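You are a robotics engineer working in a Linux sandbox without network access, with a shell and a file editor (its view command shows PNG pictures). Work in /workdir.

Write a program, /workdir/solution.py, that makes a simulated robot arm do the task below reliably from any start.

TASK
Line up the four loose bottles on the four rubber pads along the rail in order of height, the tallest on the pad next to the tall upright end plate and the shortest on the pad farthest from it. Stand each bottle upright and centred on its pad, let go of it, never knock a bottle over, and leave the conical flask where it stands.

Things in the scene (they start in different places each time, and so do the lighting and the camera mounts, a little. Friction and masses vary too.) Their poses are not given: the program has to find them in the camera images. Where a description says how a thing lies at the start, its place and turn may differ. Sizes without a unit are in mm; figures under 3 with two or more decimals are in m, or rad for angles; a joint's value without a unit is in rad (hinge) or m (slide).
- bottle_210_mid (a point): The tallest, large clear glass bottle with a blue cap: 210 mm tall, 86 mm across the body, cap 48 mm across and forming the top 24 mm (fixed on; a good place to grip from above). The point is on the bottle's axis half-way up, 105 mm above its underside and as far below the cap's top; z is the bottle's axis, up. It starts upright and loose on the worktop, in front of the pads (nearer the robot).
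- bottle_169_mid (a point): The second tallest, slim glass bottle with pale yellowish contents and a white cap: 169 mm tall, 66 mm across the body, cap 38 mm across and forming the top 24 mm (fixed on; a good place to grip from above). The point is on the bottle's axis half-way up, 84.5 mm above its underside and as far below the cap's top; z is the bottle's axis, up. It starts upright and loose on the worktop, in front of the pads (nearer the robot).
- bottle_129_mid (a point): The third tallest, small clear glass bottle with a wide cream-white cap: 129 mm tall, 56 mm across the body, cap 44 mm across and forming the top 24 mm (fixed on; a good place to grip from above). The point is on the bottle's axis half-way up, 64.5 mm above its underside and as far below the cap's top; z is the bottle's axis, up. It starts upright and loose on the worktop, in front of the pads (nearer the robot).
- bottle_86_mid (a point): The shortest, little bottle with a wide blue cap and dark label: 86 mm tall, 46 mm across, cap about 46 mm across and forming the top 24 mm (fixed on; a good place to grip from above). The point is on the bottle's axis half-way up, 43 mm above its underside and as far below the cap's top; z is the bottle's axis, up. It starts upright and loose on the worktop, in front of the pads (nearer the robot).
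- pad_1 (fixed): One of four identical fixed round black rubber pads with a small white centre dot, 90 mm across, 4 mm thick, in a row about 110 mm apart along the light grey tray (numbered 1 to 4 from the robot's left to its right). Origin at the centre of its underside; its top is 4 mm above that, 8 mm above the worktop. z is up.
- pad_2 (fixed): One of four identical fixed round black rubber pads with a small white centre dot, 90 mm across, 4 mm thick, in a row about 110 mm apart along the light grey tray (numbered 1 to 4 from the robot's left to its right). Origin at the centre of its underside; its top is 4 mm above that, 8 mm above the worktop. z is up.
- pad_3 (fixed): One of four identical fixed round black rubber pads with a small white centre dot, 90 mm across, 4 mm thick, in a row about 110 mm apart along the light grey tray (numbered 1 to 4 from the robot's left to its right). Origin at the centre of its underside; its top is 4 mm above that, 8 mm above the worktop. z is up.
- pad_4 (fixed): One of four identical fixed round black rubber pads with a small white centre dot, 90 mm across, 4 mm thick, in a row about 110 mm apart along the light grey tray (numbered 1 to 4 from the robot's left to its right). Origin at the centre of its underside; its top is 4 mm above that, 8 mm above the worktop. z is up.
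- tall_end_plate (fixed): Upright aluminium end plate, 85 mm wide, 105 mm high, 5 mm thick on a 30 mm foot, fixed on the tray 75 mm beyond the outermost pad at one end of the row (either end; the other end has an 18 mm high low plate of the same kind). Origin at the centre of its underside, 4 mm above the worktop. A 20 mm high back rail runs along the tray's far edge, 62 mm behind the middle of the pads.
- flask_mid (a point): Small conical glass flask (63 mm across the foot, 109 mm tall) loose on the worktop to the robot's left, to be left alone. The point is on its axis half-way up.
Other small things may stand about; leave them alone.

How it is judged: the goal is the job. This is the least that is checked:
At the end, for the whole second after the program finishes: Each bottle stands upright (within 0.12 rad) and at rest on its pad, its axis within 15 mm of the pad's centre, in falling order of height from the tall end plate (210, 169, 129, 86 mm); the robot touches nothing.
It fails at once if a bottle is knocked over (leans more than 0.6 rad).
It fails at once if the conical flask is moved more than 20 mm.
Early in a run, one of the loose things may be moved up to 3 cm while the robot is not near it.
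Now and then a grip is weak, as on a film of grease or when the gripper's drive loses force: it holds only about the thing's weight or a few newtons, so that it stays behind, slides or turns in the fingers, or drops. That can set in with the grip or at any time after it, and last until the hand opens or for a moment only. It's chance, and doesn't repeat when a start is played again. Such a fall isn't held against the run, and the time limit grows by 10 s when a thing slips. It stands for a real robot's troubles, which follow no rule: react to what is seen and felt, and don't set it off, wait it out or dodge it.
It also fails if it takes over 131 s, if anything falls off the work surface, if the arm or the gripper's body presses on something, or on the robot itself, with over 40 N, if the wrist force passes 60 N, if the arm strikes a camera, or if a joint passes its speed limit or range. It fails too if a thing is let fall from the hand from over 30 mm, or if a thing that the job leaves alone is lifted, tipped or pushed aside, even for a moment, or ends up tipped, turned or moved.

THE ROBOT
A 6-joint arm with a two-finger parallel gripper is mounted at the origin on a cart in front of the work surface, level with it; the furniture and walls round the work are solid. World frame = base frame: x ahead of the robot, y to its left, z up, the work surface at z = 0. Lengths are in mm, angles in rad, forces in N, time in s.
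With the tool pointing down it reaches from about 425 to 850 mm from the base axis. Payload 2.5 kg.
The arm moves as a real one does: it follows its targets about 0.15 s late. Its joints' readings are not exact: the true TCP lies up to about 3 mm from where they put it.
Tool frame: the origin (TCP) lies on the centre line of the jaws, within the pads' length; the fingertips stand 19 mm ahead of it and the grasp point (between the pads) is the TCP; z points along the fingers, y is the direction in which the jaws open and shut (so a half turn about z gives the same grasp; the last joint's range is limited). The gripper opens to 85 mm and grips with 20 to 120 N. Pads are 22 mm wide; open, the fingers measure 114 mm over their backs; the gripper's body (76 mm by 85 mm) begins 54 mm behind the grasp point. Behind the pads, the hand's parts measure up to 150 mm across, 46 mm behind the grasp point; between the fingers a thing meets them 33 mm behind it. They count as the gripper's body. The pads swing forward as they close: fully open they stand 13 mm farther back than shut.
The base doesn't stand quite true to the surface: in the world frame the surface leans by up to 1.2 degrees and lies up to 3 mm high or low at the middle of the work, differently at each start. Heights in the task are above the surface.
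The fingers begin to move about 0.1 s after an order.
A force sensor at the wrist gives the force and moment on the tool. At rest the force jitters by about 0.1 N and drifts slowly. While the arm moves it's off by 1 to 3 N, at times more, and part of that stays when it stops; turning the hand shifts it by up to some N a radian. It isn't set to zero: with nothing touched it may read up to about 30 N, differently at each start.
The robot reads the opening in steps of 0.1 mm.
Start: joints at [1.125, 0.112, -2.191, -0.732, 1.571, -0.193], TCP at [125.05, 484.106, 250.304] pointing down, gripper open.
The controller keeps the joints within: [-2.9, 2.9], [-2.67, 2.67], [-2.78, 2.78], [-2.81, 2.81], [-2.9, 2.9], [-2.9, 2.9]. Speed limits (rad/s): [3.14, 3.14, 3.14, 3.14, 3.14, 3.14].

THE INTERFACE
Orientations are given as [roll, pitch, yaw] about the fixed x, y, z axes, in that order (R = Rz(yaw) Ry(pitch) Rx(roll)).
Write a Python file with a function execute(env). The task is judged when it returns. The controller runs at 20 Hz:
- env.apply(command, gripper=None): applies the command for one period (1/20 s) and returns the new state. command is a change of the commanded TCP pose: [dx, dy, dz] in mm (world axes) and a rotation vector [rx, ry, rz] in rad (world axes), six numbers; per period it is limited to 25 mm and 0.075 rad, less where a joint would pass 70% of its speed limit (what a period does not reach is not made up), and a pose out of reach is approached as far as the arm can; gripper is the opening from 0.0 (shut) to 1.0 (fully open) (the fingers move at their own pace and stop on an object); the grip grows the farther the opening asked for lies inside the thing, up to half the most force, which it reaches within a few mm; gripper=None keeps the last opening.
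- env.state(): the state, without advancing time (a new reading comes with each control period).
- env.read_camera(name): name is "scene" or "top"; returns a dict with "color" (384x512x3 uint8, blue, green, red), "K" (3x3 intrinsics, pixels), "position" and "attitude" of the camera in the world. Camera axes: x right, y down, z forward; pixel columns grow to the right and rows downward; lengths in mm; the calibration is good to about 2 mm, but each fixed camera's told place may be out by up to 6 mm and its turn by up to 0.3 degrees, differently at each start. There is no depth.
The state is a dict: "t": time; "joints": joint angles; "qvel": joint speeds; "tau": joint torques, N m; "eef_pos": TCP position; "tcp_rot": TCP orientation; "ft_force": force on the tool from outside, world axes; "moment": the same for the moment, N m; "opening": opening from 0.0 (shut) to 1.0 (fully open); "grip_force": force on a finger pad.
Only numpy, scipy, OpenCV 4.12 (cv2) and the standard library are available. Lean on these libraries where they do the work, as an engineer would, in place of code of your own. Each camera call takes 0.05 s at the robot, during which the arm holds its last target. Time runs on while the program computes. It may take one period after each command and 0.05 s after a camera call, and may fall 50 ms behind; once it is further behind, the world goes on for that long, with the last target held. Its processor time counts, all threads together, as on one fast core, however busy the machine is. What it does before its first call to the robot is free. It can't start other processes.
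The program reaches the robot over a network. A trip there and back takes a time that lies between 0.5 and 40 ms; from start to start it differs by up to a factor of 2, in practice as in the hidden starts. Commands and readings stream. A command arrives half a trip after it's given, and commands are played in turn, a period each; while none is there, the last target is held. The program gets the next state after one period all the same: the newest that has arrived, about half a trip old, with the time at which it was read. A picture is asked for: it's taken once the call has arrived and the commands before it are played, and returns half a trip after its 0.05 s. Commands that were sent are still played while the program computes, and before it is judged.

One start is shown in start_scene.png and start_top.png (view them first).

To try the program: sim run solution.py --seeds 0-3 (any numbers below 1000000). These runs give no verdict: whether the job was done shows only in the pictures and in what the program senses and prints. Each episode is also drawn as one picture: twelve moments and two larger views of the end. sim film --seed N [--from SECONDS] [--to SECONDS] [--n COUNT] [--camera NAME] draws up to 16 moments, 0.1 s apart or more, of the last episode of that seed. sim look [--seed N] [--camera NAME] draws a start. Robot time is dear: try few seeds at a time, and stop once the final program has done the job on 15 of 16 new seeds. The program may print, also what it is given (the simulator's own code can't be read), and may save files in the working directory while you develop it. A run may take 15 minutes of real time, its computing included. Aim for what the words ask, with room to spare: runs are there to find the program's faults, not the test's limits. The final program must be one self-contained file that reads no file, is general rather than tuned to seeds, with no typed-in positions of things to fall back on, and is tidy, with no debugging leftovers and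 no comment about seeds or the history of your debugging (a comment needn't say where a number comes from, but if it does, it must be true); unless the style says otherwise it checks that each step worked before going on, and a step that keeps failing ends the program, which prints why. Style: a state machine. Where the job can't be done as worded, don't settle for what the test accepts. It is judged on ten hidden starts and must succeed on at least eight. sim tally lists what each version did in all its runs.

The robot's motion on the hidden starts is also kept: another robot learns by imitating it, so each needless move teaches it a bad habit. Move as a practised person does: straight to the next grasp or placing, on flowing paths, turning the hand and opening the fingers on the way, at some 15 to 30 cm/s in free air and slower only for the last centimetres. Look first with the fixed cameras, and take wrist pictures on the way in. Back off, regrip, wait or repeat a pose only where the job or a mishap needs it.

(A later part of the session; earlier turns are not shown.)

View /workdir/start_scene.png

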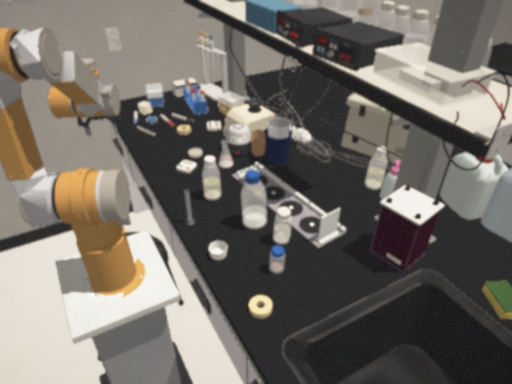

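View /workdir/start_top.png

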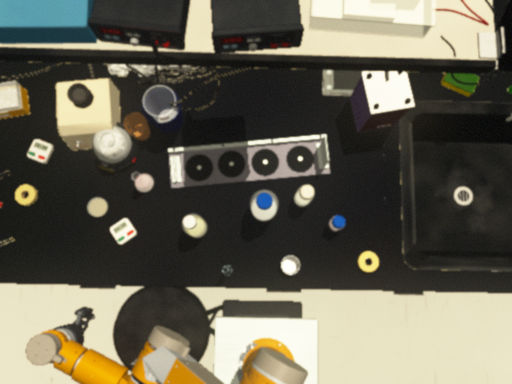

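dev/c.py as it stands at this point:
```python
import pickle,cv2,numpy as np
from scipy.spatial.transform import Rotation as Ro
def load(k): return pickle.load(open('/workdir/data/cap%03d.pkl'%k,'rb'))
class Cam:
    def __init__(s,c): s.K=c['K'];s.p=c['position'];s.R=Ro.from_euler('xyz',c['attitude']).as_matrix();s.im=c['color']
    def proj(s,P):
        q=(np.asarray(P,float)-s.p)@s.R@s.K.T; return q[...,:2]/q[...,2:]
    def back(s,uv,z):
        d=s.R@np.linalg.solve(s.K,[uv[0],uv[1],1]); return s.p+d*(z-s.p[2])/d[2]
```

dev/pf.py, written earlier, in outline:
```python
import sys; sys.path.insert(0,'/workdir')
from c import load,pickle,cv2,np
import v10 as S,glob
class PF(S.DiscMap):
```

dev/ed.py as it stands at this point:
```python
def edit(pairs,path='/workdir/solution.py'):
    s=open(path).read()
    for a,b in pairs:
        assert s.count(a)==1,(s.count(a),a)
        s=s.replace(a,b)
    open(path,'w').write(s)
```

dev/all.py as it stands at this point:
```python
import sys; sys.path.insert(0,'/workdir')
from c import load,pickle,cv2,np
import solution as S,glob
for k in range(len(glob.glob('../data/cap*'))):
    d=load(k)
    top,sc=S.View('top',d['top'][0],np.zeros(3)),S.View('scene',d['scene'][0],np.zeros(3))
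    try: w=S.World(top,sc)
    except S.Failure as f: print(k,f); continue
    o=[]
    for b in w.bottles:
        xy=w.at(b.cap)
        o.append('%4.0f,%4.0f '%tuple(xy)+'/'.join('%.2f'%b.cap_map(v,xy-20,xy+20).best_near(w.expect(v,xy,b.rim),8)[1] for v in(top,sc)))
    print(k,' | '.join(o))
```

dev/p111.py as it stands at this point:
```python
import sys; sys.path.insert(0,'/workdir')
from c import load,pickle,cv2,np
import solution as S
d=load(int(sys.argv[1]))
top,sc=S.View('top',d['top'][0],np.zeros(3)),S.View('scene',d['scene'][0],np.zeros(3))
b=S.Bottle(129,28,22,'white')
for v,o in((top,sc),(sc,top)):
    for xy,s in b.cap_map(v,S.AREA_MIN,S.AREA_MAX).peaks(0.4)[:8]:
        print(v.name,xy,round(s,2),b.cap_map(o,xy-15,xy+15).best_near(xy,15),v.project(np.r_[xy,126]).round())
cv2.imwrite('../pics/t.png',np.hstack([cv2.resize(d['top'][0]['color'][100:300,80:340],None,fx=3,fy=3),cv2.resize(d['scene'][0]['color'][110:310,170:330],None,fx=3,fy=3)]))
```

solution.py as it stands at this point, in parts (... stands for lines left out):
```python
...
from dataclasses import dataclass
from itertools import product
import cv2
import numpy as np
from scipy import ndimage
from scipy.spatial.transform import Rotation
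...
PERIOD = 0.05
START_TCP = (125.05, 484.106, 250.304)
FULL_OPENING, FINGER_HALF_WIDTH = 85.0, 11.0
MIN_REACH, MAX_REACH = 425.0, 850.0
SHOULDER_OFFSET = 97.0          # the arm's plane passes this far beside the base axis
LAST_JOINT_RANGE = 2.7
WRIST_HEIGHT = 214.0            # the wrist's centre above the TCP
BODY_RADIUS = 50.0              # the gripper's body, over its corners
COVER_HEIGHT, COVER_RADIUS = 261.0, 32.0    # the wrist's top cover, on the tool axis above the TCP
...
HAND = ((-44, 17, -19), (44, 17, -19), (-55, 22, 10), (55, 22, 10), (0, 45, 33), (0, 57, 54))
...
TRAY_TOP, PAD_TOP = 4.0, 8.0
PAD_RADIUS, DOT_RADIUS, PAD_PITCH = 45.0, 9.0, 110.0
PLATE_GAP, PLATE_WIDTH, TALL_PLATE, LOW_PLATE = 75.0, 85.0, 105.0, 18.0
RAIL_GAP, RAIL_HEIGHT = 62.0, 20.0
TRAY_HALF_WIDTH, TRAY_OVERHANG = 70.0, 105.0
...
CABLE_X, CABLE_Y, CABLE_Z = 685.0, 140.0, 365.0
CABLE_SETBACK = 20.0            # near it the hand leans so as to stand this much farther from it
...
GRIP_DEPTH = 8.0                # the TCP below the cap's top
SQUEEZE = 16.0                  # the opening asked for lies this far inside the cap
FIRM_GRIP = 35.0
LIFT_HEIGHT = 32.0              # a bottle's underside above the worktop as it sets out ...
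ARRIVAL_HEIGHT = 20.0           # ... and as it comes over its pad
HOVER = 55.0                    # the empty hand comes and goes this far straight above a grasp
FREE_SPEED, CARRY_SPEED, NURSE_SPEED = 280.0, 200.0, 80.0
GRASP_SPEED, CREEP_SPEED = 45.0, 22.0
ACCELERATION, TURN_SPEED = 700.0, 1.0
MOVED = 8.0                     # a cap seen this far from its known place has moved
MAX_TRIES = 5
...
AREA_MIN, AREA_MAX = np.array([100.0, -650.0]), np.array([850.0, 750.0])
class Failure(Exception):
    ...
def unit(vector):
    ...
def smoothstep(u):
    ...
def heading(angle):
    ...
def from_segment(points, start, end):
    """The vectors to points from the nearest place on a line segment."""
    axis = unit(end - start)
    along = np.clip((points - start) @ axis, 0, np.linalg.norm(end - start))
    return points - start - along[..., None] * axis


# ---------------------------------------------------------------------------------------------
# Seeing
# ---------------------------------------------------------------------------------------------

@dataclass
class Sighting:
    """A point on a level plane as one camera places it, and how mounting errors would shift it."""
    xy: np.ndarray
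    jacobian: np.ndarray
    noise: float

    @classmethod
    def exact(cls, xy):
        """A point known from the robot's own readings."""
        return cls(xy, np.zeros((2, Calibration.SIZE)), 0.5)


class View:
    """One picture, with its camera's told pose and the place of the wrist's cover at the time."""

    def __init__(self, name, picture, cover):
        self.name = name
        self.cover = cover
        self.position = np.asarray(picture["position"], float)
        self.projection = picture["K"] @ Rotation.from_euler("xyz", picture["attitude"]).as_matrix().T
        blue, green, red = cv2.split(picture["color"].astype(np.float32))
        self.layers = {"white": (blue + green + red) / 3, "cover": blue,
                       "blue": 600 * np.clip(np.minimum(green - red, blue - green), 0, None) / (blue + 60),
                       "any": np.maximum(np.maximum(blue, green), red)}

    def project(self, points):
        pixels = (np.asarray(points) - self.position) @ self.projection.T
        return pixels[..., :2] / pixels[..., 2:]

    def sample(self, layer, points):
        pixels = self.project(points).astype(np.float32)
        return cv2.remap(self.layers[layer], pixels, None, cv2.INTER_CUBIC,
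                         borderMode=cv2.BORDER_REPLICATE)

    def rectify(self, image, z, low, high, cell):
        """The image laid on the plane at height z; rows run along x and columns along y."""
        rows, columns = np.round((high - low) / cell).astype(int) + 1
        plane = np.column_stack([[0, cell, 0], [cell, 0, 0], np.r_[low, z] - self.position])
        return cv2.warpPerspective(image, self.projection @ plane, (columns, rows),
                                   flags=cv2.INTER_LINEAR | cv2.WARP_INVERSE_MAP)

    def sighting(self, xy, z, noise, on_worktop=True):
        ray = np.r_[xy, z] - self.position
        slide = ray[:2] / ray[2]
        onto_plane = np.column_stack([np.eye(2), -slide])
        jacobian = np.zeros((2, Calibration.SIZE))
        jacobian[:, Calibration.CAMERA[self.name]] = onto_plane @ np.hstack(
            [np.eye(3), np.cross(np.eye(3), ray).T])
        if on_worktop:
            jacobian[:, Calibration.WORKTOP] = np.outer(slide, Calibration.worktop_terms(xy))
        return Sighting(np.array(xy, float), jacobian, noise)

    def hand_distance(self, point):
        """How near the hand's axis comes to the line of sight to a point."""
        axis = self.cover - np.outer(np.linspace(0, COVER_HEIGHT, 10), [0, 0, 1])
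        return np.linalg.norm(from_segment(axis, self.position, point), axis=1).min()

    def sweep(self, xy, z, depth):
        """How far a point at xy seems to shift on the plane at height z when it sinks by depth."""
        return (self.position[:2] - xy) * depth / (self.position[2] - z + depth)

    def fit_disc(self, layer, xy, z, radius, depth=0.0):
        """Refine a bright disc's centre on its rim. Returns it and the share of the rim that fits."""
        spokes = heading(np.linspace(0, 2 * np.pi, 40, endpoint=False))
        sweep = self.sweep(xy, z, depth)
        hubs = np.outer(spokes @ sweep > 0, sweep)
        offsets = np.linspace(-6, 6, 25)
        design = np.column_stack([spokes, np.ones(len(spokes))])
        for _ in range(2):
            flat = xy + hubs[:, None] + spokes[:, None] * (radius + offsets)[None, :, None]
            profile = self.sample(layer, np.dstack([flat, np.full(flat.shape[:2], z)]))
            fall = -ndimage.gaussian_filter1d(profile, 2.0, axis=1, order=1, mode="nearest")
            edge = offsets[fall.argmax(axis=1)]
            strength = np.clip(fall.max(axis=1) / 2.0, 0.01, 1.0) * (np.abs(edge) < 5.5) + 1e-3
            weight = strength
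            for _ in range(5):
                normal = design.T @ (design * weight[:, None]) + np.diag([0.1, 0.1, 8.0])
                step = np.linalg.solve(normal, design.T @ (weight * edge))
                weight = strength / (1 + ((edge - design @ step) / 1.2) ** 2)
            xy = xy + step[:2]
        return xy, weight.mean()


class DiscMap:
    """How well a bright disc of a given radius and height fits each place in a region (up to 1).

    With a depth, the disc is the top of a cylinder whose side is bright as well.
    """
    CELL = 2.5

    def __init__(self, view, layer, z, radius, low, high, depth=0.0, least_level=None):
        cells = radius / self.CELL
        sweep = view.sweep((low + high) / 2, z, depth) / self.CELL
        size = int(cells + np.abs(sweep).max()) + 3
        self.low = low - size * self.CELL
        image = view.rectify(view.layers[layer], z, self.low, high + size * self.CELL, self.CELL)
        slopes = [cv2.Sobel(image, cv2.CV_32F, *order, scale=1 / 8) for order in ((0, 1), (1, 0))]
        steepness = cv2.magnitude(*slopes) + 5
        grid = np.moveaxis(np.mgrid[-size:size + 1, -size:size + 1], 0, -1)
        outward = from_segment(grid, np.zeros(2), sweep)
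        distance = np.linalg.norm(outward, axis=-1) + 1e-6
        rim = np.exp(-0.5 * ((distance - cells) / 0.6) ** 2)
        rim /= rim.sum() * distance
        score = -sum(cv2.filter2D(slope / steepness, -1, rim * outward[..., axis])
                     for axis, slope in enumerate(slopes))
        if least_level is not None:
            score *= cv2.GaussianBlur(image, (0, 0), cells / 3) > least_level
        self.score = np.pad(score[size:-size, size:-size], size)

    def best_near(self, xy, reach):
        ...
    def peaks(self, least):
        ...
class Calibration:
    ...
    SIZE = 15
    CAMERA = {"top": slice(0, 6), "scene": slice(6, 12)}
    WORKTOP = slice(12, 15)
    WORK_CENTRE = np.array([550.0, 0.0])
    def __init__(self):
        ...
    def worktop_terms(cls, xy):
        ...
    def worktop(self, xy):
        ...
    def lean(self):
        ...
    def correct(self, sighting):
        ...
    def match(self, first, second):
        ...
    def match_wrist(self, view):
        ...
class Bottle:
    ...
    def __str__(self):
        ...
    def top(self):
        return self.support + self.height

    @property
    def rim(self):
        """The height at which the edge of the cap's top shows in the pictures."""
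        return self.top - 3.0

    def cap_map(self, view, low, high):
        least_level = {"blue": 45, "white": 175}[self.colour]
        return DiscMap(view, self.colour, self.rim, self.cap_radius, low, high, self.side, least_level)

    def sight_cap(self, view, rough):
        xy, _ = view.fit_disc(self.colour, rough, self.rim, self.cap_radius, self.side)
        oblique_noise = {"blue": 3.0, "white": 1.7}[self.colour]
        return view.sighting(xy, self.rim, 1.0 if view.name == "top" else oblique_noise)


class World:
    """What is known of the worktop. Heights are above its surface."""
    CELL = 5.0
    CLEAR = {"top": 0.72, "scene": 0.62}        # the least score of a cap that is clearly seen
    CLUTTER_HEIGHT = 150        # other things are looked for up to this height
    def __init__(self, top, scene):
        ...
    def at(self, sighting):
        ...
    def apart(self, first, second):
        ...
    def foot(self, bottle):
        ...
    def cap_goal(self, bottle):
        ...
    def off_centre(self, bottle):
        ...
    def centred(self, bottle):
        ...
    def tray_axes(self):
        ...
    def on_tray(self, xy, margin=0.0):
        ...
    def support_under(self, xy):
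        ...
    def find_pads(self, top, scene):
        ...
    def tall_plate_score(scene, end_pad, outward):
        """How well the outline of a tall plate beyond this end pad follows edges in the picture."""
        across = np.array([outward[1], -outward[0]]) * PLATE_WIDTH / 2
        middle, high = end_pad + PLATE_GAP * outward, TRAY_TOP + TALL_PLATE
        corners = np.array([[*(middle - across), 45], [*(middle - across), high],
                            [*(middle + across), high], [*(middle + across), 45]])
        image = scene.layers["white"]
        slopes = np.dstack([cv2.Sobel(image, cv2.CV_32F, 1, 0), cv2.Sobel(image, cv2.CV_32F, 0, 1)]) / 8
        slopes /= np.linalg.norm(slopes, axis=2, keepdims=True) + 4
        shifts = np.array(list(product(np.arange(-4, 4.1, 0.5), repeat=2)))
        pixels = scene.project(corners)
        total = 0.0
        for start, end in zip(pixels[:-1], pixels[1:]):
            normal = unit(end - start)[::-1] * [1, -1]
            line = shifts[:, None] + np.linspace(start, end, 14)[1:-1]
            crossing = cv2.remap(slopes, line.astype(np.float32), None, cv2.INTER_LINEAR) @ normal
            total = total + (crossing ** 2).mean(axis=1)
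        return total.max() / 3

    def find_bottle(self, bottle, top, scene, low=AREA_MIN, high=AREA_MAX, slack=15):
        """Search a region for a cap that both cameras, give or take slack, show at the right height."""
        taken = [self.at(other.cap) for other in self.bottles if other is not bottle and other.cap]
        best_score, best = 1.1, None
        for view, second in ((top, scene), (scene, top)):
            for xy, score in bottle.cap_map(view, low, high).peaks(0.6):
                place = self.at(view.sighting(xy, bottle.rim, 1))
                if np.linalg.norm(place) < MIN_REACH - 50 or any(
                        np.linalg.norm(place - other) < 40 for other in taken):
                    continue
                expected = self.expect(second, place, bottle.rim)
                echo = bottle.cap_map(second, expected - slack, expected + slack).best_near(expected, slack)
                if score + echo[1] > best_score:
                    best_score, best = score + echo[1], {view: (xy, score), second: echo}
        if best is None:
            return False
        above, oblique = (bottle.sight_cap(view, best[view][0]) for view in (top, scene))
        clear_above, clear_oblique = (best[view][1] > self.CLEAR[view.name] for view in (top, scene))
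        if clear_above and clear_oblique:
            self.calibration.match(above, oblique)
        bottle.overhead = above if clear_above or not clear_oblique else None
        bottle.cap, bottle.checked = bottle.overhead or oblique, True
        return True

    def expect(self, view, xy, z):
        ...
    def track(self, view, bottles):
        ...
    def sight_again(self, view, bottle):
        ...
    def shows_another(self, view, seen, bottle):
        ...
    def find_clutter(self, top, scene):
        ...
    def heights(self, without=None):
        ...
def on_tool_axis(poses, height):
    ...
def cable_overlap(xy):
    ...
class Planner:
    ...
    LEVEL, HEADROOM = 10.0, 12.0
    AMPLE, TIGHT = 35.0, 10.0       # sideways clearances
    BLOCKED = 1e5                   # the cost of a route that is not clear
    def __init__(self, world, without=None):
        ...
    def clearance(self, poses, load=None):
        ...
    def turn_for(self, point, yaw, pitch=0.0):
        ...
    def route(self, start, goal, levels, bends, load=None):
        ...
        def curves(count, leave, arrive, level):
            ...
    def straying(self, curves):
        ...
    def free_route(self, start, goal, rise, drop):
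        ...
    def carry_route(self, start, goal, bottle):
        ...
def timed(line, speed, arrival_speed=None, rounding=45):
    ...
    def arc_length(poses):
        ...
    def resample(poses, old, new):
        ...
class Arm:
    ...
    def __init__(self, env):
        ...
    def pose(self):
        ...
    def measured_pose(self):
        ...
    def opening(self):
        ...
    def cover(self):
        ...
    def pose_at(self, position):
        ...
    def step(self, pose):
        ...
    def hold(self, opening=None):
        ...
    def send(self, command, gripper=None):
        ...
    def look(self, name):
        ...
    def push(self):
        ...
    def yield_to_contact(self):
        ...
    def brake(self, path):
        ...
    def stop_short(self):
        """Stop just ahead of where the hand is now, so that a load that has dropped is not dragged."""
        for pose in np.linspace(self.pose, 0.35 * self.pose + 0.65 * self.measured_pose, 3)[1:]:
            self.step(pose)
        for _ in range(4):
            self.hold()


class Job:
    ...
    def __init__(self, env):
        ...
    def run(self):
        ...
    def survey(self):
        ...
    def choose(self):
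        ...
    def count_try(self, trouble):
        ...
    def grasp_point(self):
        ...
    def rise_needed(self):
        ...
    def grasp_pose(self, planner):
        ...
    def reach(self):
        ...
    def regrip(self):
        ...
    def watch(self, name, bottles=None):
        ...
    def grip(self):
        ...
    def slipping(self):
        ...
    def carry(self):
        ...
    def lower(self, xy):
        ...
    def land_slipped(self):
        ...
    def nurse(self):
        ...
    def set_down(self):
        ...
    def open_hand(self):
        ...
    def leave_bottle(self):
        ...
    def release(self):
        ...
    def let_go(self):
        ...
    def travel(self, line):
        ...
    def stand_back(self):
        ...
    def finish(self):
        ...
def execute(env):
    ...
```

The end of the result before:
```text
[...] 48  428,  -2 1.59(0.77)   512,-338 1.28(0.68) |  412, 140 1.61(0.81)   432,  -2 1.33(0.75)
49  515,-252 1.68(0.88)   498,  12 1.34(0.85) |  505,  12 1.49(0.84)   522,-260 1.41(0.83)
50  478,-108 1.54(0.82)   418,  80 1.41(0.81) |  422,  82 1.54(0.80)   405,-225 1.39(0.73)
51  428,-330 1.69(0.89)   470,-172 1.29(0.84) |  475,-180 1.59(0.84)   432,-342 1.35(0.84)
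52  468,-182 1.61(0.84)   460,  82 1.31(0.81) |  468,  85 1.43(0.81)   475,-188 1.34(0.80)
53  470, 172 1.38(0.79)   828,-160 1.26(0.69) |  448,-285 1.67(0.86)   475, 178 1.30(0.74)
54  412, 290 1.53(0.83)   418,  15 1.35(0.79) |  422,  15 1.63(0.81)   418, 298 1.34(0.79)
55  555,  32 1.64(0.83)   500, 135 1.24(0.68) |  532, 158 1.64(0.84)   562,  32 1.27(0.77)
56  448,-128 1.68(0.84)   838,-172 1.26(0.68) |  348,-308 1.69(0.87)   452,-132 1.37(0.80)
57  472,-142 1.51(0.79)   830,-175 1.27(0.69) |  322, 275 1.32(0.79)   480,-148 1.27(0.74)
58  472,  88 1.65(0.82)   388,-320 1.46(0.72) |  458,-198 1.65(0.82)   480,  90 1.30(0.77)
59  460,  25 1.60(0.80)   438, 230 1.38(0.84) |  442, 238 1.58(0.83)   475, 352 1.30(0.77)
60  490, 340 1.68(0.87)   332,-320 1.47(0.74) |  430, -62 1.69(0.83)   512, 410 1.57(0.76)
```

```bash
cd /workdir/dev && cat > body.py <<'E'
import sys; sys.path.insert(0,'/workdir')
from c import load,pickle,cv2,np
import v10 as S,glob
R={}
for k in range(61):
    if k in(20,57): continue
    d=load(k)
    top,sc=S.View('top',d['top'][0],np.zeros(3)),S.View('scene',d['scene'][0],np.zeros(3))
    w=S.World(top,sc)
    for b in w.bottles:
        for f in (.5,.6,.7,.8):
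          for dr in (-2,0):
            for v in(top,sc):
                z=f*b.height;e=w.expect(v,w.at(b.cap),z)
                xy,s=S.DiscMap(v,'white',z,b.radius+dr,e-12,e+12,z).best_near(e,10)
                R.setdefault((b.height,v.name,dr,f),[]).append((s,np.linalg.norm(xy-e)))
for k in sorted(R):
    a=np.array(R[k]);print(k,np.percentile(a[:,0],[0,10,50]).round(2),np.percentile(a[:,1],[50,90,100]).round(1))
E
python3 body.py
```

```text
(86, 'scene', -2, 0.5) [0.24 0.36 0.57] [ 3.  10.2 14.8]
(86, 'scene', -2, 0.6) [0.22 0.34 0.58] [ 6.4 11.9 14.8]
(86, 'scene', -2, 0.7) [0.24 0.33 0.6 ] [ 8.5 11.9 14.8]
(86, 'scene', -2, 0.8) [0.22 0.34 0.64] [ 8.5 11.9 13.2]
(86, 'scene', 0, 0.5) [0.19 0.37 0.58] [ 6.3 11.9 13.2]
(86, 'scene', 0, 0.6) [0.27 0.33 0.59] [ 8.5 11.9 14.8]
(86, 'scene', 0, 0.7) [0.24 0.33 0.63] [10.9 11.9 14.8]
(86, 'scene', 0, 0.8) [0.2  0.34 0.63] [ 8.5 11.9 13.4]
(86, 'top', -2, 0.5) [0.74 0.77 0.79] [2.1 5.4 7.6]
(86, 'top', -2, 0.6) [0.76 0.78 0.8 ] [2.1 4.5 7.6]
(86, 'top', -2, 0.7) [0.77 0.79 0.8 ] [0.7 3.  5.4]
(86, 'top', -2, 0.8) [0.76 0.79 0.8 ] [0.7 2.8 4.5]
(86, 'top', 0, 0.5) [0.78 0.8  0.82] [2.1 5.4 8.9]
(86, 'top', 0, 0.6) [0.77 0.79 0.81] [2.1 4.5 7.6]
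(86, 'top', 0, 0.7) [0.75 0.78 0.8 ] [0.7 3.  5.4]
(86, 'top', 0, 0.8) [0.71 0.76 0.78] [0.7 2.8 4.5]
(129, 'scene', -2, 0.5) [0.34 0.55 0.69] [10.5 11.9 11.9]
(129, 'scene', -2, 0.6) [0.33 0.51 0.67] [ 5.5 10.6 11.9]
(129, 'scene', -2, 0.7) [0.3  0.49 0.65] [10.7 11.9 13.4]
(129, 'scene', -2, 0.8) [0.31 0.51 0.67] [11.9 13.2 14.8]
(129, 'scene', 0, 0.5) [0.32 0.51 0.68] [10.7 11.9 13.2]
(129, 'scene', 0, 0.6) [0.34 0.44 0.65] [ 7.1 11.9 13.2]
(129, 'scene', 0, 0.7) [0.3  0.45 0.64] [10.9 12.1 13.4]
(129, 'scene', 0, 0.8) [0.27 0.5  0.67] [11.9 13.2 14.8]
(129, 'top', -2, 0.5) [0.82 0.86 0.89] [ 5.5  9.7 12.4]
(129, 'top', -2, 0.6) [0.86 0.87 0.89] [ 4.2  7.2 11. ]
(129, 'top', -2, 0.7) [0.86 0.88 0.89] [3.  5.4 7. ]
(129, 'top', -2, 0.8) [0.83 0.87 0.88] [2.1 3.  5.4]
(129, 'top', 0, 0.5) [0.85 0.86 0.89] [ 5.4  9.1 11.3]
(129, 'top', 0, 0.6) [0.85 0.86 0.88] [ 3.6  6.3 10. ]
(129, 'top', 0, 0.7) [0.81 0.84 0.86] [3.  4.5 6.3]
(129, 'top', 0, 0.8) [0.73 0.8  0.84] [2.1 3.  4.5]
(169, 'scene', -2, 0.5) [0.3  0.49 0.64] [10.7 11.9 14.8]
(169, 'scene', -2, 0.6) [0.29 0.51 0.65] [ 9.7 11.9 13.2]
(169, 'scene', -2, 0.7) [0.24 0.48 0.61] [ 8.2 11.9 14.8]
(169, 'scene', -2, 0.8) [0.21 0.44 0.59] [10.9 13.2 14.8]
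(169, 'scene', 0, 0.5) [0.25 0.46 0.63] [10.9 13.2 14.8]
(169, 'scene', 0, 0.6) [0.25 0.46 0.62] [10.7 12.1 14.8]
(169, 'scene', 0, 0.7) [0.22 0.41 0.55] [ 8.5 11.9 14.8]
(169, 'scene', 0, 0.8) [0.19 0.37 0.51] [11.3 14.8 14.8]
(169, 'top', -2, 0.5) [0.8  0.82 0.87] [ 5.4  8.1 12.4]
(169, 'top', -2, 0.6) [0.83 0.85 0.87] [3.  5.5 7.1]
(169, 'top', -2, 0.7) [0.81 0.83 0.85] [3.  4.9 6.3]
(169, 'top', -2, 0.8) [0.72 0.76 0.82] [3.6 5.4 7.1]
(169, 'top', 0, 0.5) [0.81 0.83 0.85] [4.5 6.4 8.9]
(169, 'top', 0, 0.6) [0.77 0.8  0.83] [3.  5.4 7.1]
(169, 'top', 0, 0.7) [0.69 0.74 0.79] [3.  4.6 6.3]
(169, 'top', 0, 0.8) [0.56 0.6  0.7 ] [3.6 5.5 7.1]
(210, 'scene', -2, 0.5) [0.26 0.39 0.62] [10.7 12.1 14.8]
(210, 'scene', -2, 0.6) [0.28 0.42 0.65] [10.7 13.2 14.8]
(210, 'scene', -2, 0.7) [0.24 0.37 0.55] [ 9.7 11.4 13.4]
(210, 'scene', -2, 0.8) [0.17 0.26 0.42] [10.9 13.5 14.8]
(210, 'scene', 0, 0.5) [0.24 0.36 0.58] [10.9 13.2 14.8]
(210, 'scene', 0, 0.6) [0.26 0.39 0.58] [10.9 13.2 14.8]
(210, 'scene', 0, 0.7) [0.18 0.28 0.47] [10.5 11.8 14.8]
(210, 'scene', 0, 0.8) [0.16 0.25 0.36] [11.4 14.8 14.8]
(210, 'top', -2, 0.5) [0.68 0.79 0.84] [ 4.9  9.7 10.5]
(210, 'top', -2, 0.6) [0.67 0.79 0.83] [4.9 8.  8.5]
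(210, 'top', -2, 0.7) [0.6  0.7  0.78] [4.9 7.3 8.3]
(210, 'top', -2, 0.8) [0.44 0.55 0.68] [ 5.9  8.6 10.5]
(210, 'top', 0, 0.5) [0.67 0.78 0.82] [ 4.9  9.3 10.5]
(210, 'top', 0, 0.6) [0.61 0.69 0.77] [ 4.9  8.  10.5]
(210, 'top', 0, 0.7) [0.41 0.55 0.66] [ 4.9  7.7 10.5]
(210, 'top', 0, 0.8) [0.4  0.47 0.54] [ 7.3  9.9 13.2]
```

```bash
cd /workdir/dev && cat > body.py <<'E'
import sys; sys.path.insert(0,'/workdir')
from c import load,pickle,cv2,np
import v10 as S,glob
from itertools import product
def slopes(v):
    if not hasattr(v,'sl'):
        im=np.minimum(v.layers['white'],150)
        s=np.dstack([cv2.Sobel(im,cv2.CV_32F,1,0),cv2.Sobel(im,cv2.CV_32F,0,1)])/8
        v.sl=s/(np.linalg.norm(s,axis=2,keepdims=True)+6)
    return v.sl
def fit(v,b,xy,reach,f=.62,dr=0):
    ring=S.heading(np.linspace(0,2*np.pi,24,endpoint=False))
    pts=np.vstack([np.column_stack([xy+ring*r,np.full(24,z)]) for r,z in((b.radius+dr,3),(b.radius+dr,f*b.height),(b.cap_radius,b.rim))])
    h=cv2.convexHull(v.project(pts).astype('f4'))[:,0];h=np.vstack([h,h[:1]])
    L=np.r_[0,np.cumsum(np.linalg.norm(np.diff(h,axis=0),axis=1))]
    o=np.column_stack([np.interp(np.linspace(0,L[-1],60,endpoint=False),L,c) for c in h.T])
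    t=np.roll(o,-1,0)-np.roll(o,1,0);n=t[:,::-1]*[-1,1]/np.linalg.norm(t,axis=1,keepdims=True)
    off=np.array(list(product(np.arange(-reach,reach+.1,1.5),repeat=2)))
    sh=v.project(np.column_stack([xy+off,np.full(len(off),b.height/2)]))-v.project(np.r_[xy,b.height/2])
    s=(cv2.remap(slopes(v),(o+sh[:,None]).astype('f4'),None,cv2.INTER_LINEAR)*n).sum(2).mean(1)
    return xy+off[s.argmax()],s.max()
if __name__=='__main__':
  R={}
  for k in range(61):
    if k in(20,57): continue
    d=load(k)
    top,sc=S.View('top',d['top'][0],np.zeros(3)),S.View('scene',d['scene'][0],np.zeros(3))
    w=S.World(top,sc)
    for b in w.bottles[1:3]:
        for f in (.55,.62,.7):
          for dr in (-1,0,1):
            for v in(top,sc):
                e=w.expect(v,w.at(b.cap),b.height/2)
                xy,s=fit(v,b,e,9,f,dr)
                R.setdefault((b.height,v.name,dr,f),[]).append((s,np.linalg.norm(xy-e)))
  for k in sorted(R):
    a=np.array(R[k]);print(k,np.percentile(a[:,0],[0,10,50]).round(2),np.percentile(a[:,1],[50,90,100]).round(1))
E
python3 body.py
```

```text
(129, 'scene', -1, 0.55) [0.27 0.56 0.7 ] [ 4.5  7.6 12.7]
(129, 'scene', -1, 0.62) [0.28 0.56 0.7 ] [ 3.4  7.6 12.7]
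(129, 'scene', -1, 0.7) [0.28 0.56 0.7 ] [ 4.2  7.6 12.7]
(129, 'scene', 0, 0.55) [0.29 0.57 0.71] [ 4.7  7.7 12.7]
(129, 'scene', 0, 0.62) [0.3  0.57 0.7 ] [ 4.7  8.1 12.7]
(129, 'scene', 0, 0.7) [0.29 0.57 0.7 ] [ 4.7  8.1 12.7]
(129, 'scene', 1, 0.55) [0.3  0.56 0.7 ] [ 4.7  9.  12.7]
(129, 'scene', 1, 0.62) [0.3  0.55 0.7 ] [ 5.4  9.  12.7]
(129, 'scene', 1, 0.7) [0.3  0.55 0.7 ] [ 4.7  9.1 12.7]
(129, 'top', -1, 0.55) [0.82 0.85 0.87] [1.5 3.  3.4]
(129, 'top', -1, 0.62) [0.83 0.85 0.87] [1.5 3.  4.2]
(129, 'top', -1, 0.7) [0.84 0.85 0.87] [1.5 3.  4.2]
(129, 'top', 0, 0.55) [0.83 0.86 0.87] [2.1 3.4 3.4]
(129, 'top', 0, 0.62) [0.83 0.86 0.87] [1.5 3.1 3.4]
(129, 'top', 0, 0.7) [0.83 0.86 0.87] [1.5 3.1 4.2]
(129, 'top', 1, 0.55) [0.82 0.86 0.87] [2.1 3.4 4.5]
(129, 'top', 1, 0.62) [0.81 0.86 0.87] [2.1 3.4 3.4]
(129, 'top', 1, 0.7) [0.81 0.85 0.87] [1.5 3.4 4.2]
(169, 'scene', -1, 0.55) [0.4  0.48 0.66] [ 4.7  8.3 10.1]
(169, 'scene', -1, 0.62) [0.4  0.47 0.66] [ 4.7  8.3 10.1]
(169, 'scene', -1, 0.7) [0.39 0.47 0.66] [4.5 7.6 9.1]
(169, 'scene', 0, 0.55) [0.4  0.49 0.66] [4.7 7.7 9.1]
(169, 'scene', 0, 0.62) [0.39 0.49 0.66] [4.7 8.3 9.5]
(169, 'scene', 0, 0.7) [0.38 0.48 0.65] [4.7 7.7 9.6]
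(169, 'scene', 1, 0.55) [0.38 0.51 0.66] [ 6.2  9.  10.1]
(169, 'scene', 1, 0.62) [0.38 0.5  0.65] [ 6.2  9.  10.1]
(169, 'scene', 1, 0.7) [0.36 0.48 0.63] [ 5.4  7.9 10.1]
(169, 'top', -1, 0.55) [0.82 0.84 0.86] [3.  4.5 6.2]
(169, 'top', -1, 0.62) [0.83 0.83 0.86] [3.  4.7 5.4]
(169, 'top', -1, 0.7) [0.82 0.83 0.85] [3.  5.4 6. ]
(169, 'top', 0, 0.55) [0.83 0.84 0.86] [3.  4.7 6.2]
(169, 'top', 0, 0.62) [0.83 0.84 0.86] [3.  4.7 5.4]
(169, 'top', 0, 0.7) [0.8  0.82 0.84] [3.4 5.4 6.7]
(169, 'top', 1, 0.55) [0.82 0.84 0.85] [3.  4.7 6.2]
(169, 'top', 1, 0.62) [0.79 0.82 0.84] [3.  4.7 6. ]
(169, 'top', 1, 0.7) [0.74 0.78 0.82] [3.4 5.4 6.7]
```

```bash
cd /workdir/dev && sed -i 's/^for k in range(61):/for k in range(61 if __name__=="__main__" else 0):/' pf.py && cat > comb.py <<'E'
from pf import *
from body import fit
M=[]
for k in range(61):
    d=load(k)
    top,sc=S.View('top',d['top'][0],np.zeros(3)),S.View('scene',d['scene'][0],np.zeros(3))
    w=S.World.__new__(S.World);w.calibration=S.Calibration();w.find_pads(top,sc)
    o=[];taken=[]
    for b in (S.Bottle(169,33,19,'white'),S.Bottle(129,28,22,'white')):
        c=[]
        m2=PF(sc,'white',b.rim,b.cap_radius,S.AREA_MIN,S.AREA_MAX)
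        for xy,s in PF(top,'white',b.rim,b.cap_radius,S.AREA_MIN,S.AREA_MAX).peaks(.6):
            if np.linalg.norm(xy)<375 or any(np.linalg.norm(xy-t)<40 for t in taken): continue
            e=w.expect(sc,w.at(top.sighting(xy,b.rim,1)),b.rim)
            e2,s2=m2.best_near(e,10)
            p=np.array([s,s2,fit(top,b,xy,4.5)[1],fit(sc,b,e,9)[1]])
            c.append((p.sum(),p,xy))
        c.sort(key=lambda x:-x[0]);taken.append(c[0][2]);M.append((c[0][0],c[1][0]))
        o.append('  '.join('%4.0f,%4.0f %.2f%s'%(*x[2],x[0],x[1].round(2)) for x in c[:2]))
    if min(M[-1][0]-M[-1][1],M[-2][0]-M[-2][1])<.35: print(k,len(c),' | '.join(o))
M=np.array(M);print(np.sort(M[:,0])[:8],np.sort(M[:,1])[-8:])
E
python3 comb.py
```

```text
20 33  462, -52 2.93[0.73 0.76 0.88 0.57]   505, 268 2.70[0.75 0.56 0.66 0.73] |  508, 275 2.88[0.8  0.57 0.86 0.64]   370,-192 1.92[0.63 0.47 0.44 0.38]
38 33  490,  28 2.95[0.81 0.76 0.86 0.52]   418, 318 2.63[0.85 0.6  0.49 0.7 ] |  422, 325 3.21[0.84 0.76 0.88 0.73]   520, 352 2.39[0.79 0.51 0.58 0.51]
46 39  530,-198 2.91[0.87 0.81 0.84 0.4 ]   412, 290 2.58[0.86 0.57 0.62 0.54] |  418, 295 3.07[0.86 0.7  0.87 0.65]   540, 360 2.25[0.77 0.54 0.51 0.43]
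50 34  478,-108 3.00[0.82 0.71 0.86 0.61]   418,  80 2.66[0.81 0.6  0.64 0.61] |  422,  82 3.19[0.8  0.74 0.86 0.79]   442, 175 2.10[0.77 0.55 0.39 0.39]
[2.67887472 2.73835332 2.77728356 2.79001743 2.79813795 2.84999504
 2.88377427 2.88789211] [2.55559775 2.57909778 2.63127491 2.64266365 2.66267298 2.70103998
 2.71257824 2.73082839]
```

```bash
cd /workdir/dev && python3 - <<'E'
from ed import edit
edit([
('''        for pose in np.linspace(self.pose, 0.35 * self.pose + 0.65 * self.measured_pose, 3)[1:]:
            self.step(pose)
''','''        stop = 0.35 * self.pose + 0.65 * self.measured_pose
        stop[2] = max(stop[2], self.pose[2])        # coming back down could press the load on the worktop
        for pose in np.linspace(self.pose, stop, 3)[1:]:
            self.step(pose)
'''),
('''    def fit_disc(self, layer, xy, z, radius, depth=0.0):
''','''    @cached_property
    def edges(self):
        """At each pixel, the direction in which the picture gets brighter, short where it is flat."""
        image = self.layers["any"]
        slopes = np.dstack([cv2.Sobel(image, cv2.CV_32F, *order, scale=1 / 8) for order in ((1, 0), (0, 1))])
        return slopes / (np.linalg.norm(slopes, axis=2, keepdims=True) + 4)

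    def edges_across(self, corners, counts, reach):
        """The edges across a line through pixels, for each shift of it by up to reach pixels.

        counts gives the number of samples on each of its legs.
        """
        shifts = np.array(list(product(np.arange(-reach, reach + 0.1, 0.5), repeat=2)))
        legs = list(zip(corners[:-1], corners[1:], counts))
        points = np.vstack([np.linspace(start, end, 2 * count + 1)[1::2] for start, end, count in legs])
        normals = np.repeat([unit(end - start)[::-1] * [-1, 1] for start, end, _ in legs], counts, axis=0)
        edges = cv2.remap(self.edges, (points + shifts[:, None]).astype(np.float32), None, cv2.INTER_LINEAR)
        return (edges * normals).sum(axis=2)

    def fit_disc(self, layer, xy, z, radius, depth=0.0, shaded=False):
'''),
('''            edge = offsets[fall.argmax(axis=1)]
''','''            fall = np.abs(fall) if shaded else fall
            edge = offsets[fall.argmax(axis=1)]
'''),
('from itertools import product','from functools import cached_property\nfrom itertools import product'),
('''    With a depth, the disc is the top of a cylinder whose side is bright as well.
''','''    With a depth, the disc is the top of a cylinder whose side is bright as well. A shaded disc may
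    be darker than some of what lies round it.
'''),
('depth=0.0, least_level=None):','depth=0.0, least_level=None, shaded=False):'),
('''        rim /= rim.sum() * distance
        score = -sum(cv2.filter2D(slope / steepness, -1, rim * outward[..., axis])
                     for axis, slope in enumerate(slopes))
''','''        rim /= rim.sum()
        axes = [(slope / steepness, outward[..., axis] / distance) for axis, slope in enumerate(slopes)]
        if shaded:
            score = np.sqrt(np.abs(sum(cv2.filter2D(edge_1 * edge_2, -1, rim * normal_1 * normal_2)
                                       for (edge_1, normal_1), (edge_2, normal_2) in product(axes, axes))))
        else:
            score = -sum(cv2.filter2D(edge, -1, rim * normal) for edge, normal in axes)
'''),
('''    def cap_map(self, view, low, high):
        least_level = {"blue": 45, "white": 175}[self.colour]
        return DiscMap(view, self.colour, self.rim, self.cap_radius, low, high, self.side, least_level)

    def sight_cap(self, view, rough):
        xy, _ = view.fit_disc(self.colour, rough, self.rim, self.cap_radius, self.side)
''','''    def cap_map(self, view, low, high, shaded=False):
        level = {"blue": 45, "white": 110 if shaded else 175}[self.colour]
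        return DiscMap(view, self.colour, self.rim, self.cap_radius, low, high, self.side, level, shaded)

    def outline_score(self, view, xy):
        """How well the whole bottle's outline, with its cap at xy, stands out from the dark worktop."""
        ring = heading(np.linspace(0, 2 * np.pi, 16, endpoint=False))
        profile = ((self.radius, self.support + 3), (self.radius, self.support + 0.6 * self.height),
                   (self.cap_radius, self.rim))
        points = np.vstack([np.insert(xy + radius * ring, 2, z, axis=1) for radius, z in profile])
        hull = cv2.convexHull(view.project(points).astype(np.float32))[:, 0]
        hull = np.vstack([hull, hull[0]])
        counts = np.ceil(np.linalg.norm(np.diff(hull, axis=0), axis=1) / 3).astype(int)
        return view.edges_across(hull, counts, 1.5).mean(axis=1).max()

    def sight_cap(self, view, rough, shaded=False):
        xy, _ = view.fit_disc(self.colour, rough, self.rim, self.cap_radius, self.side, shaded)
'''),
('''        image = scene.layers["white"]
        slopes = np.dstack([cv2.Sobel(image, cv2.CV_32F, 1, 0), cv2.Sobel(image, cv2.CV_32F, 0, 1)]) / 8
        slopes /= np.linalg.norm(slopes, axis=2, keepdims=True) + 4
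        shifts = np.array(list(product(np.arange(-4, 4.1, 0.5), repeat=2)))
        pixels = scene.project(corners)
        total = 0.0
        for start, end in zip(pixels[:-1], pixels[1:]):
            normal = unit(end - start)[::-1] * [1, -1]
            line = shifts[:, None] + np.linspace(start, end, 14)[1:-1]
            crossing = cv2.remap(slopes, line.astype(np.float32), None, cv2.INTER_LINEAR) @ normal
            total = total + (crossing ** 2).mean(axis=1)
        return total.max() / 3
''','''        return (scene.edges_across(scene.project(corners), [12] * 3, 4) ** 2).mean(axis=1).max()
'''),
('''        """Search a region for a cap that both cameras, give or take slack, show at the right height."""
''','''        """Search a region for a bottle, and note where it is.

        It takes a cap that both cameras, give or take slack, show at the right height, or, if the
        cap is shaded or hidden from one of them, a cap and the bottle's whole outline from above.
        """
'''),
('''        best_score, best = 1.1, None
        for view, second in ((top, scene), (scene, top)):
            for xy, score in bottle.cap_map(view, low, high).peaks(0.6):
''','''        searches = [(top, scene, False), (scene, top, False)]
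        if bottle.colour == "white":
            searches.append((top, scene, True))
        matches = []
        for view, second, shaded in searches:
            for xy, score in bottle.cap_map(view, low, high, shaded).peaks(0.7 if shaded else 0.6):
'''),
('''                echo = bottle.cap_map(second, expected - slack, expected + slack).best_near(expected, slack)
                if score + echo[1] > best_score:
                    best_score, best = score + echo[1], {view: (xy, score), second: echo}
        if best is None:
            return False
        above, oblique = (bottle.sight_cap(view, best[view][0]) for view in (top, scene))
        clear_above, clear_oblique = (best[view][1] > self.CLEAR[view.name] for view in (top, scene))
        if clear_above and clear_oblique:
''','''                caps = bottle.cap_map(second, expected - slack, expected + slack, shaded)
                found = {view: (xy, score), second: caps.best_near(expected, slack)}
                outline = bottle.outline_score(top, found[top][0])
                both = score + found[second][1]
                if (both > 1.1 and not shaded) or (outline > 0.72 and found[top][1] > 0.7):
                    matches.append((both + 2 * outline - 0.2 * shaded, found, shaded))
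        if not matches:
            return False
        _, found, shaded = max(matches, key=lambda match: match[0])
        above, oblique = (bottle.sight_cap(view, found[view][0], shaded) for view in (top, scene))
        clear_above, clear_oblique = (found[view][1] > self.CLEAR[view.name] for view in (top, scene))
        if clear_above and clear_oblique and not shaded:
'''),
])
E
cat > all.py <<'E'
import sys,time; sys.path.insert(0,'/workdir')
from c import load,pickle,cv2,np
import solution as S,v10,glob
ts=[];ot=S.World.tall_plate_score
S.World.tall_plate_score=staticmethod(lambda *a:(ts.append(ot(*a)),ts[-1])[1])
ms=[]
def mx(*a,**k):
    if 'key' in k: ms.append(sorted(a[0],key=lambda m:-m[0]))
    return max(*a,**k)
S.max=mx
ims=[]
for k in range(len(glob.glob('../data/cap*'))):
    d=load(k);ms.clear()
    top,sc=S.View('top',d['top'][0],np.zeros(3)),S.View('scene',d['scene'][0],np.zeros(3))
    t0=time.process_time()
    try: w=S.World(top,sc)
    except S.Failure as f: print(k,f); continue
    t=time.process_time()-t0
    try: w0=v10.World(*[v10.View(n,d[n][0],0) for n in('top','scene')])
    except v10.Failure: w0=None
    o=[]
    for i,(b,m) in enumerate(zip(w.bottles,ms)):
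        rival=[x[0] for x in m if np.linalg.norm(x[1][top][0]-m[0][1][top][0])>25]
        o.append('%.2f%s o%.2f r%.2f d%.1f'%(m[0][0],'S' if m[0][2] else ' ',b.outline_score(top,m[0][1][top][0]),rival[0] if rival else 0,np.linalg.norm(w.at(b.cap)-w0.at(w0.bottles[i].cap)) if w0 else -1))
        if m[0][2]:
            for v in(top,sc):
                e=w.expect(v,w.at(b.cap),b.rim);u=v.project(np.r_[e,b.rim]);im=cv2.resize(cv2.getRectSubPix(d[v.name][0]['color'],(40,40),tuple(u)),None,fx=6,fy=6,interpolation=2)
                r=v.project(np.insert(e+b.cap_radius*S.heading(np.linspace(0,6.3,30)),2,b.rim,1));cv2.polylines(im,[((r-u)*6+120).astype('i4')],True,(0,0,255));ims.append(im)
    print(k,'%.2fs'%t,np.round(ts[-2:],2),w0 and np.allclose(w0.pads[0].xy,w.pads[0].xy),' | '.join(o))
cv2.imwrite('../pics/t.png',np.hstack(ims))
E
python3 all.py
```

```text
0 0.34s [0.25 0.71] True 3.45  o0.90 r0.00 d0.1 | 3.42  o0.92 r2.50 d0.0 | 3.32  o0.93 r0.00 d0.0 | 3.52  o0.90 r0.00 d0.2
1 0.34s [0.2  0.75] True 3.39  o0.91 r0.00 d0.0 | 3.46  o0.92 r2.60 d0.0 | 3.47  o0.93 r2.11 d0.0 | 3.46  o0.91 r0.00 d0.0
2 0.33s [0.6  0.16] True 3.46  o0.91 r0.00 d0.1 | 3.45  o0.92 r0.00 d0.1 | 3.36  o0.92 r2.47 d0.7 | 3.42  o0.90 r0.00 d0.1
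3 0.34s [0.19 0.71] True 3.46  o0.91 r0.00 d0.0 | 3.48  o0.91 r0.00 d0.0 | 3.48  o0.93 r2.24 d0.0 | 3.48  o0.92 r0.00 d0.0
4 0.34s [0.64 0.11] True 3.37  o0.87 r0.00 d0.0 | 3.46  o0.91 r2.40 d0.0 | 3.44  o0.93 r0.00 d0.0 | 3.51  o0.92 r0.00 d0.2
5 0.35s [0.64 0.2 ] True 3.41  o0.90 r0.00 d0.0 | 3.45  o0.90 r2.23 d0.0 | 3.44  o0.93 r0.00 d0.0 | 3.44  o0.87 r0.00 d0.0
6 0.35s [0.29 0.75] True 3.42  o0.89 r0.00 d0.0 | 3.51  o0.90 r2.72 d0.0 | 3.46  o0.92 r2.19 d0.0 | 3.46  o0.92 r0.00 d0.0
7 0.35s [0.18 0.6 ] True 3.39  o0.89 r0.00 d0.0 | 3.44  o0.91 r2.04 d0.0 | 3.39  o0.91 r0.00 d0.0 | 3.42  o0.90 r0.00 d0.0
8 0.35s [0.24 0.67] True 3.39  o0.90 r0.00 d0.0 | 3.44  o0.91 r0.00 d0.0 | 3.49  o0.93 r0.00 d0.0 | 3.48  o0.90 r0.00 d0.0
9 0.36s [0.62 0.15] True 3.38  o0.90 r0.00 d0.0 | 3.44  o0.91 r0.00 d0.0 | 3.35  o0.92 r0.00 d0.0 | 3.44  o0.91 r0.00 d0.0
10 0.35s [0.64 0.09] True 3.34  o0.87 r0.00 d0.0 | 3.37  o0.91 r0.00 d0.0 | 3.50  o0.90 r1.83 d0.0 | 3.50  o0.91 r0.00 d0.0
11 0.36s [0.62 0.12] True 3.33  o0.89 r0.00 d0.0 | 3.47  o0.91 r2.78 d0.0 | 3.29  o0.93 r1.99 d0.0 | 3.48  o0.90 r0.00 d0.0
12 0.37s [0.64 0.12] True 3.45  o0.90 r0.00 d0.0 | 3.35  o0.90 r0.00 d0.0 | 3.43  o0.92 r0.00 d0.0 | 3.38  o0.91 r0.00 d0.0
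13 0.36s [0.23 0.73] True 3.34  o0.89 r0.00 d0.1 | 3.43  o0.91 r2.94 d0.1 | 3.44  o0.93 r2.18 d0.1 | 3.49  o0.91 r0.00 d0.1
14 0.36s [0.19 0.75] True 3.42  o0.90 r0.00 d0.0 | 3.42  o0.91 r1.41 d0.1 | 3.44  o0.93 r0.00 d0.0 | 3.46  o0.91 r0.00 d0.1
15 0.36s [0.17 0.73] True 3.47  o0.90 r0.00 d0.0 | 3.42  o0.91 r2.29 d0.0 | 3.49  o0.93 r0.00 d0.0 | 3.49  o0.91 r0.00 d0.0
16 0.34s [0.67 0.11] True 3.27  o0.89 r0.00 d0.0 | 3.40  o0.90 r2.24 d0.0 | 3.29  o0.90 r0.00 d0.0 | 3.21  o0.90 r0.00 d0.0
17 0.35s [0.21 0.71] True 3.37  o0.88 r0.00 d0.0 | 3.23  o0.89 r0.00 d0.0 | 3.42  o0.90 r0.00 d0.0 | 3.52  o0.91 r0.00 d0.0
18 0.36s [0.52 0.13] True 3.30  o0.88 r0.00 d0.0 | 3.46  o0.91 r2.64 d0.0 | 3.50  o0.93 r2.42 d0.0 | 3.47  o0.91 r0.00 d0.0
19 0.36s [0.22 0.74] True 3.35  o0.86 r0.00 d0.0 | 3.54  o0.91 r0.00 d0.0 | 3.45  o0.92 r2.08 d0.1 | 3.45  o0.90 r0.00 d0.1
20 0.37s [0.65 0.12] None 3.43  o0.89 r0.00 d-1.0 | 3.30  o0.93 r2.69 d-1.0 | 3.03S o0.93 r0.00 d-1.0 | 3.49  o0.91 r0.00 d-1.0
21 0.36s [0.22 0.6 ] True 3.36  o0.90 r0.00 d0.0 | 3.44  o0.91 r0.00 d0.0 | 3.46  o0.93 r0.00 d0.0 | 3.48  o0.91 r0.00 d0.0
22 0.38s [0.16 0.68] True 3.40  o0.87 r0.00 d0.0 | 3.35  o0.90 r2.32 d0.0 | 3.44  o0.92 r2.78 d0.0 | 3.42  o0.90 r0.00 d0.0
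23 0.36s [0.17 0.75] True 3.43  o0.91 r0.00 d0.0 | 3.42  o0.92 r0.00 d0.0 | 3.42  o0.93 r2.16 d0.0 | 3.43  o0.88 r0.00 d0.0
24 0.36s [0.24 0.76] True 3.31  o0.85 r0.00 d0.0 | 3.46  o0.91 r2.36 d0.0 | 3.39  o0.93 r1.84 d0.0 | 3.48  o0.91 r0.00 d0.0
25 0.35s [0.3  0.72] True 3.48  o0.91 r0.00 d0.0 | 3.39  o0.92 r2.52 d0.0 | 3.44  o0.93 r0.00 d0.0 | 3.43  o0.91 r0.00 d0.0
26 0.36s [0.17 0.73] True 3.37  o0.91 r0.00 d0.0 | 3.37  o0.92 r2.52 d0.0 | 3.45  o0.93 r0.00 d0.0 | 3.47  o0.91 r0.00 d0.0
27 0.36s [0.62 0.11] True 3.41  o0.89 r0.00 d0.0 | 3.48  o0.91 r2.36 d0.1 | 3.43  o0.92 r1.97 d0.0 | 3.44  o0.91 r0.00 d0.0
28 0.36s [0.7  0.18] True 3.36  o0.89 r0.00 d0.0 | 3.35  o0.92 r0.00 d0.0 | 3.53  o0.92 r2.09 d0.1 | 3.41  o0.91 r0.00 d0.0
29 0.36s [0.62 0.18] True 3.43  o0.90 r0.00 d0.1 | 3.35  o0.91 r0.00 d0.3 | 3.46  o0.93 r2.22 d0.2 | 3.28  o0.91 r0.00 d0.1
30 0.36s [0.64 0.18] True 3.45  o0.90 r0.00 d0.0 | 3.35  o0.91 r0.00 d0.0 | 3.33  o0.93 r0.00 d0.0 | 3.46  o0.91 r0.00 d0.0
31 0.35s [0.17 0.61] True 3.46  o0.90 r0.00 d0.0 | 3.33  o0.90 r0.00 d0.0 | 3.49  o0.92 r0.00 d0.0 | 3.45  o0.90 r0.00 d0.1
32 0.34s [0.17 0.76] True 3.43  o0.90 r0.00 d0.0 | 3.28  o0.92 r2.32 d0.0 | 3.41  o0.92 r2.02 d0.0 | 3.44  o0.89 r0.00 d0.0
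33 0.35s [0.75 0.05] True 3.41  o0.92 r0.00 d0.0 | 3.34  o0.93 r2.40 d0.0 | 3.46  o0.93 r2.16 d0.2 | 3.45  o0.91 r0.00 d0.0
34 0.36s [0.56 0.19] True 3.35  o0.89 r0.00 d0.0 | 3.43  o0.92 r2.53 d0.0 | 3.43  o0.92 r2.02 d0.0 | 3.14  o0.91 r0.00 d0.0
35 0.37s [0.68 0.35] True 3.44  o0.89 r0.00 d0.0 | 3.42  o0.90 r0.00 d0.0 | 3.41  o0.92 r2.41 d0.0 | 3.35  o0.88 r0.00 d0.0
36 0.37s [0.68 0.18] True 3.43  o0.89 r0.00 d0.0 | 3.47  o0.93 r1.50 d0.0 | 3.46  o0.92 r0.00 d0.0 | 3.45  o0.91 r0.00 d0.0
37 0.37s [0.59 0.21] True 3.45  o0.89 r0.00 d0.0 | 3.44  o0.92 r0.00 d0.0 | 3.54  o0.93 r2.14 d0.0 | 3.46  o0.91 r0.00 d0.0
38 0.36s [0.57 0.15] True 3.37  o0.88 r0.00 d0.1 | 3.40  o0.92 r2.59 d0.1 | 3.43  o0.93 r1.72 d0.1 | 3.42  o0.87 r0.00 d0.2
39 0.37s [0.25 0.76] True 3.38  o0.87 r0.00 d0.0 | 3.45  o0.92 r2.55 d0.0 | 3.50  o0.93 r0.00 d0.0 | 3.46  o0.91 r0.00 d0.1
40 0.35s [0.17 0.73] True 3.32  o0.89 r0.00 d0.0 | 3.48  o0.91 r0.00 d0.0 | 3.39  o0.92 r1.53 d0.0 | 3.47  o0.91 r0.00 d0.3
41 0.34s [0.75 0.34] True 3.29  o0.90 r0.00 d0.1 | 3.48  o0.92 r2.78 d0.0 | 3.44  o0.93 r0.00 d0.0 | 3.26  o0.90 r0.00 d0.0
42 0.36s [0.59 0.16] True 3.33  o0.89 r0.00 d0.0 | 3.41  o0.91 r2.41 d0.0 | 3.30  o0.92 r1.68 d0.0 | 3.43  o0.90 r0.00 d0.2
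43 0.38s [0.5  0.15] True 3.44  o0.89 r0.00 d0.0 | 3.40  o0.90 r0.00 d0.0 | 3.48  o0.93 r1.69 d0.0 | 3.42  o0.91 r0.00 d0.0
44 0.35s [0.23 0.73] True 3.42  o0.89 r0.00 d0.0 | 3.39  o0.90 r2.51 d0.1 | 3.29  o0.92 r0.00 d0.0 | 3.40  o0.90 r0.00 d0.0
45 0.37s [0.64 0.17] True 3.31  o0.88 r0.00 d0.0 | 3.47  o0.90 r2.27 d0.0 | 3.51  o0.93 r0.00 d0.0 | 3.16  o0.90 r0.00 d0.0
46 0.36s [0.16 0.76] True 3.36  o0.83 r0.00 d0.0 | 3.48  o0.91 r2.75 d0.0 | 3.39  o0.93 r2.24 d0.0 | 3.50  o0.92 r0.00 d0.0
47 0.36s [0.17 0.75] True 3.38  o0.87 r0.00 d0.0 | 3.42  o0.90 r2.10 d0.0 | 3.30  o0.91 r0.00 d0.0 | 3.47  o0.90 r0.00 d0.0
48 0.34s [0.67 0.13] True 3.43  o0.90 r0.00 d0.0 | 3.40  o0.91 r2.25 d0.0 | 3.45  o0.93 r0.00 d0.0 | 3.44  o0.90 r0.00 d0.0
49 0.35s [0.22 0.76] True 3.39  o0.89 r0.00 d0.0 | 3.48  o0.90 r2.69 d0.0 | 3.29  o0.92 r0.00 d0.0 | 3.36  o0.89 r0.00 d0.0
50 0.33s [0.74 0.1 ] True 3.48  o0.90 r0.00 d0.0 | 3.36  o0.92 r2.75 d0.0 | 3.37  o0.93 r0.00 d0.0 | 3.40  o0.90 r0.00 d0.0
51 0.34s [0.26 0.78] True 3.33  o0.87 r0.00 d0.0 | 3.47  o0.90 r2.24 d0.0 | 3.39  o0.91 r1.68 d0.0 | 3.37  o0.90 r0.00 d0.0
52 0.36s [0.57 0.17] True 3.38  o0.89 r0.00 d0.0 | 3.40  o0.90 r2.46 d0.0 | 3.25  o0.93 r1.74 d0.0 | 3.49  o0.91 r0.00 d0.0
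53 0.35s [0.49 0.33] True 3.49  o0.92 r0.00 d0.0 | 3.17  o0.93 r2.54 d0.0 | 3.48  o0.92 r0.00 d0.0 | 3.39  o0.91 r0.00 d0.0
54 0.34s [0.26 0.73] True 3.45  o0.91 r0.00 d0.1 | 3.33  o0.91 r0.00 d0.1 | 3.49  o0.93 r2.15 d0.3 | 3.45  o0.92 r0.00 d0.2
55 0.35s [0.61 0.23] True 3.41  o0.90 r0.00 d0.0 | 3.45  o0.91 r2.71 d0.0 | 3.48  o0.93 r2.55 d0.0 | 3.49  o0.90 r0.00 d0.0
56 0.36s [0.22 0.72] True 3.36  o0.88 r0.00 d0.0 | 3.50  o0.91 r1.67 d0.0 | 3.52  o0.92 r2.56 d0.0 | 3.45  o0.91 r0.00 d0.0
57 0.33s [0.69 0.13] None 3.44  o0.91 r0.00 d-1.0 | 3.30  o0.92 r1.48 d-1.0 | 2.93S o0.91 r0.00 d-1.0 | 3.08  o0.90 r0.00 d-1.0
58 0.36s [0.7  0.18] True 3.44  o0.91 r0.00 d0.0 | 3.48  o0.92 r0.00 d0.0 | 3.48  o0.92 r1.69 d0.0 | 3.41  o0.91 r0.00 d0.0
59 0.34s [0.16 0.74] True 3.43  o0.90 r0.00 d0.0 | 3.43  o0.93 r2.70 d0.0 | 3.43  o0.93 r2.49 d0.1 | 3.46  o0.91 r0.00 d0.0
60 0.35s [0.27 0.73] True 3.46  o0.90 r0.00 d0.0 | 3.49  o0.91 r0.00 d0.0 | 3.53  o0.92 r2.82 d0.0 | 3.51  o0.90 r0.00 d0.0
```

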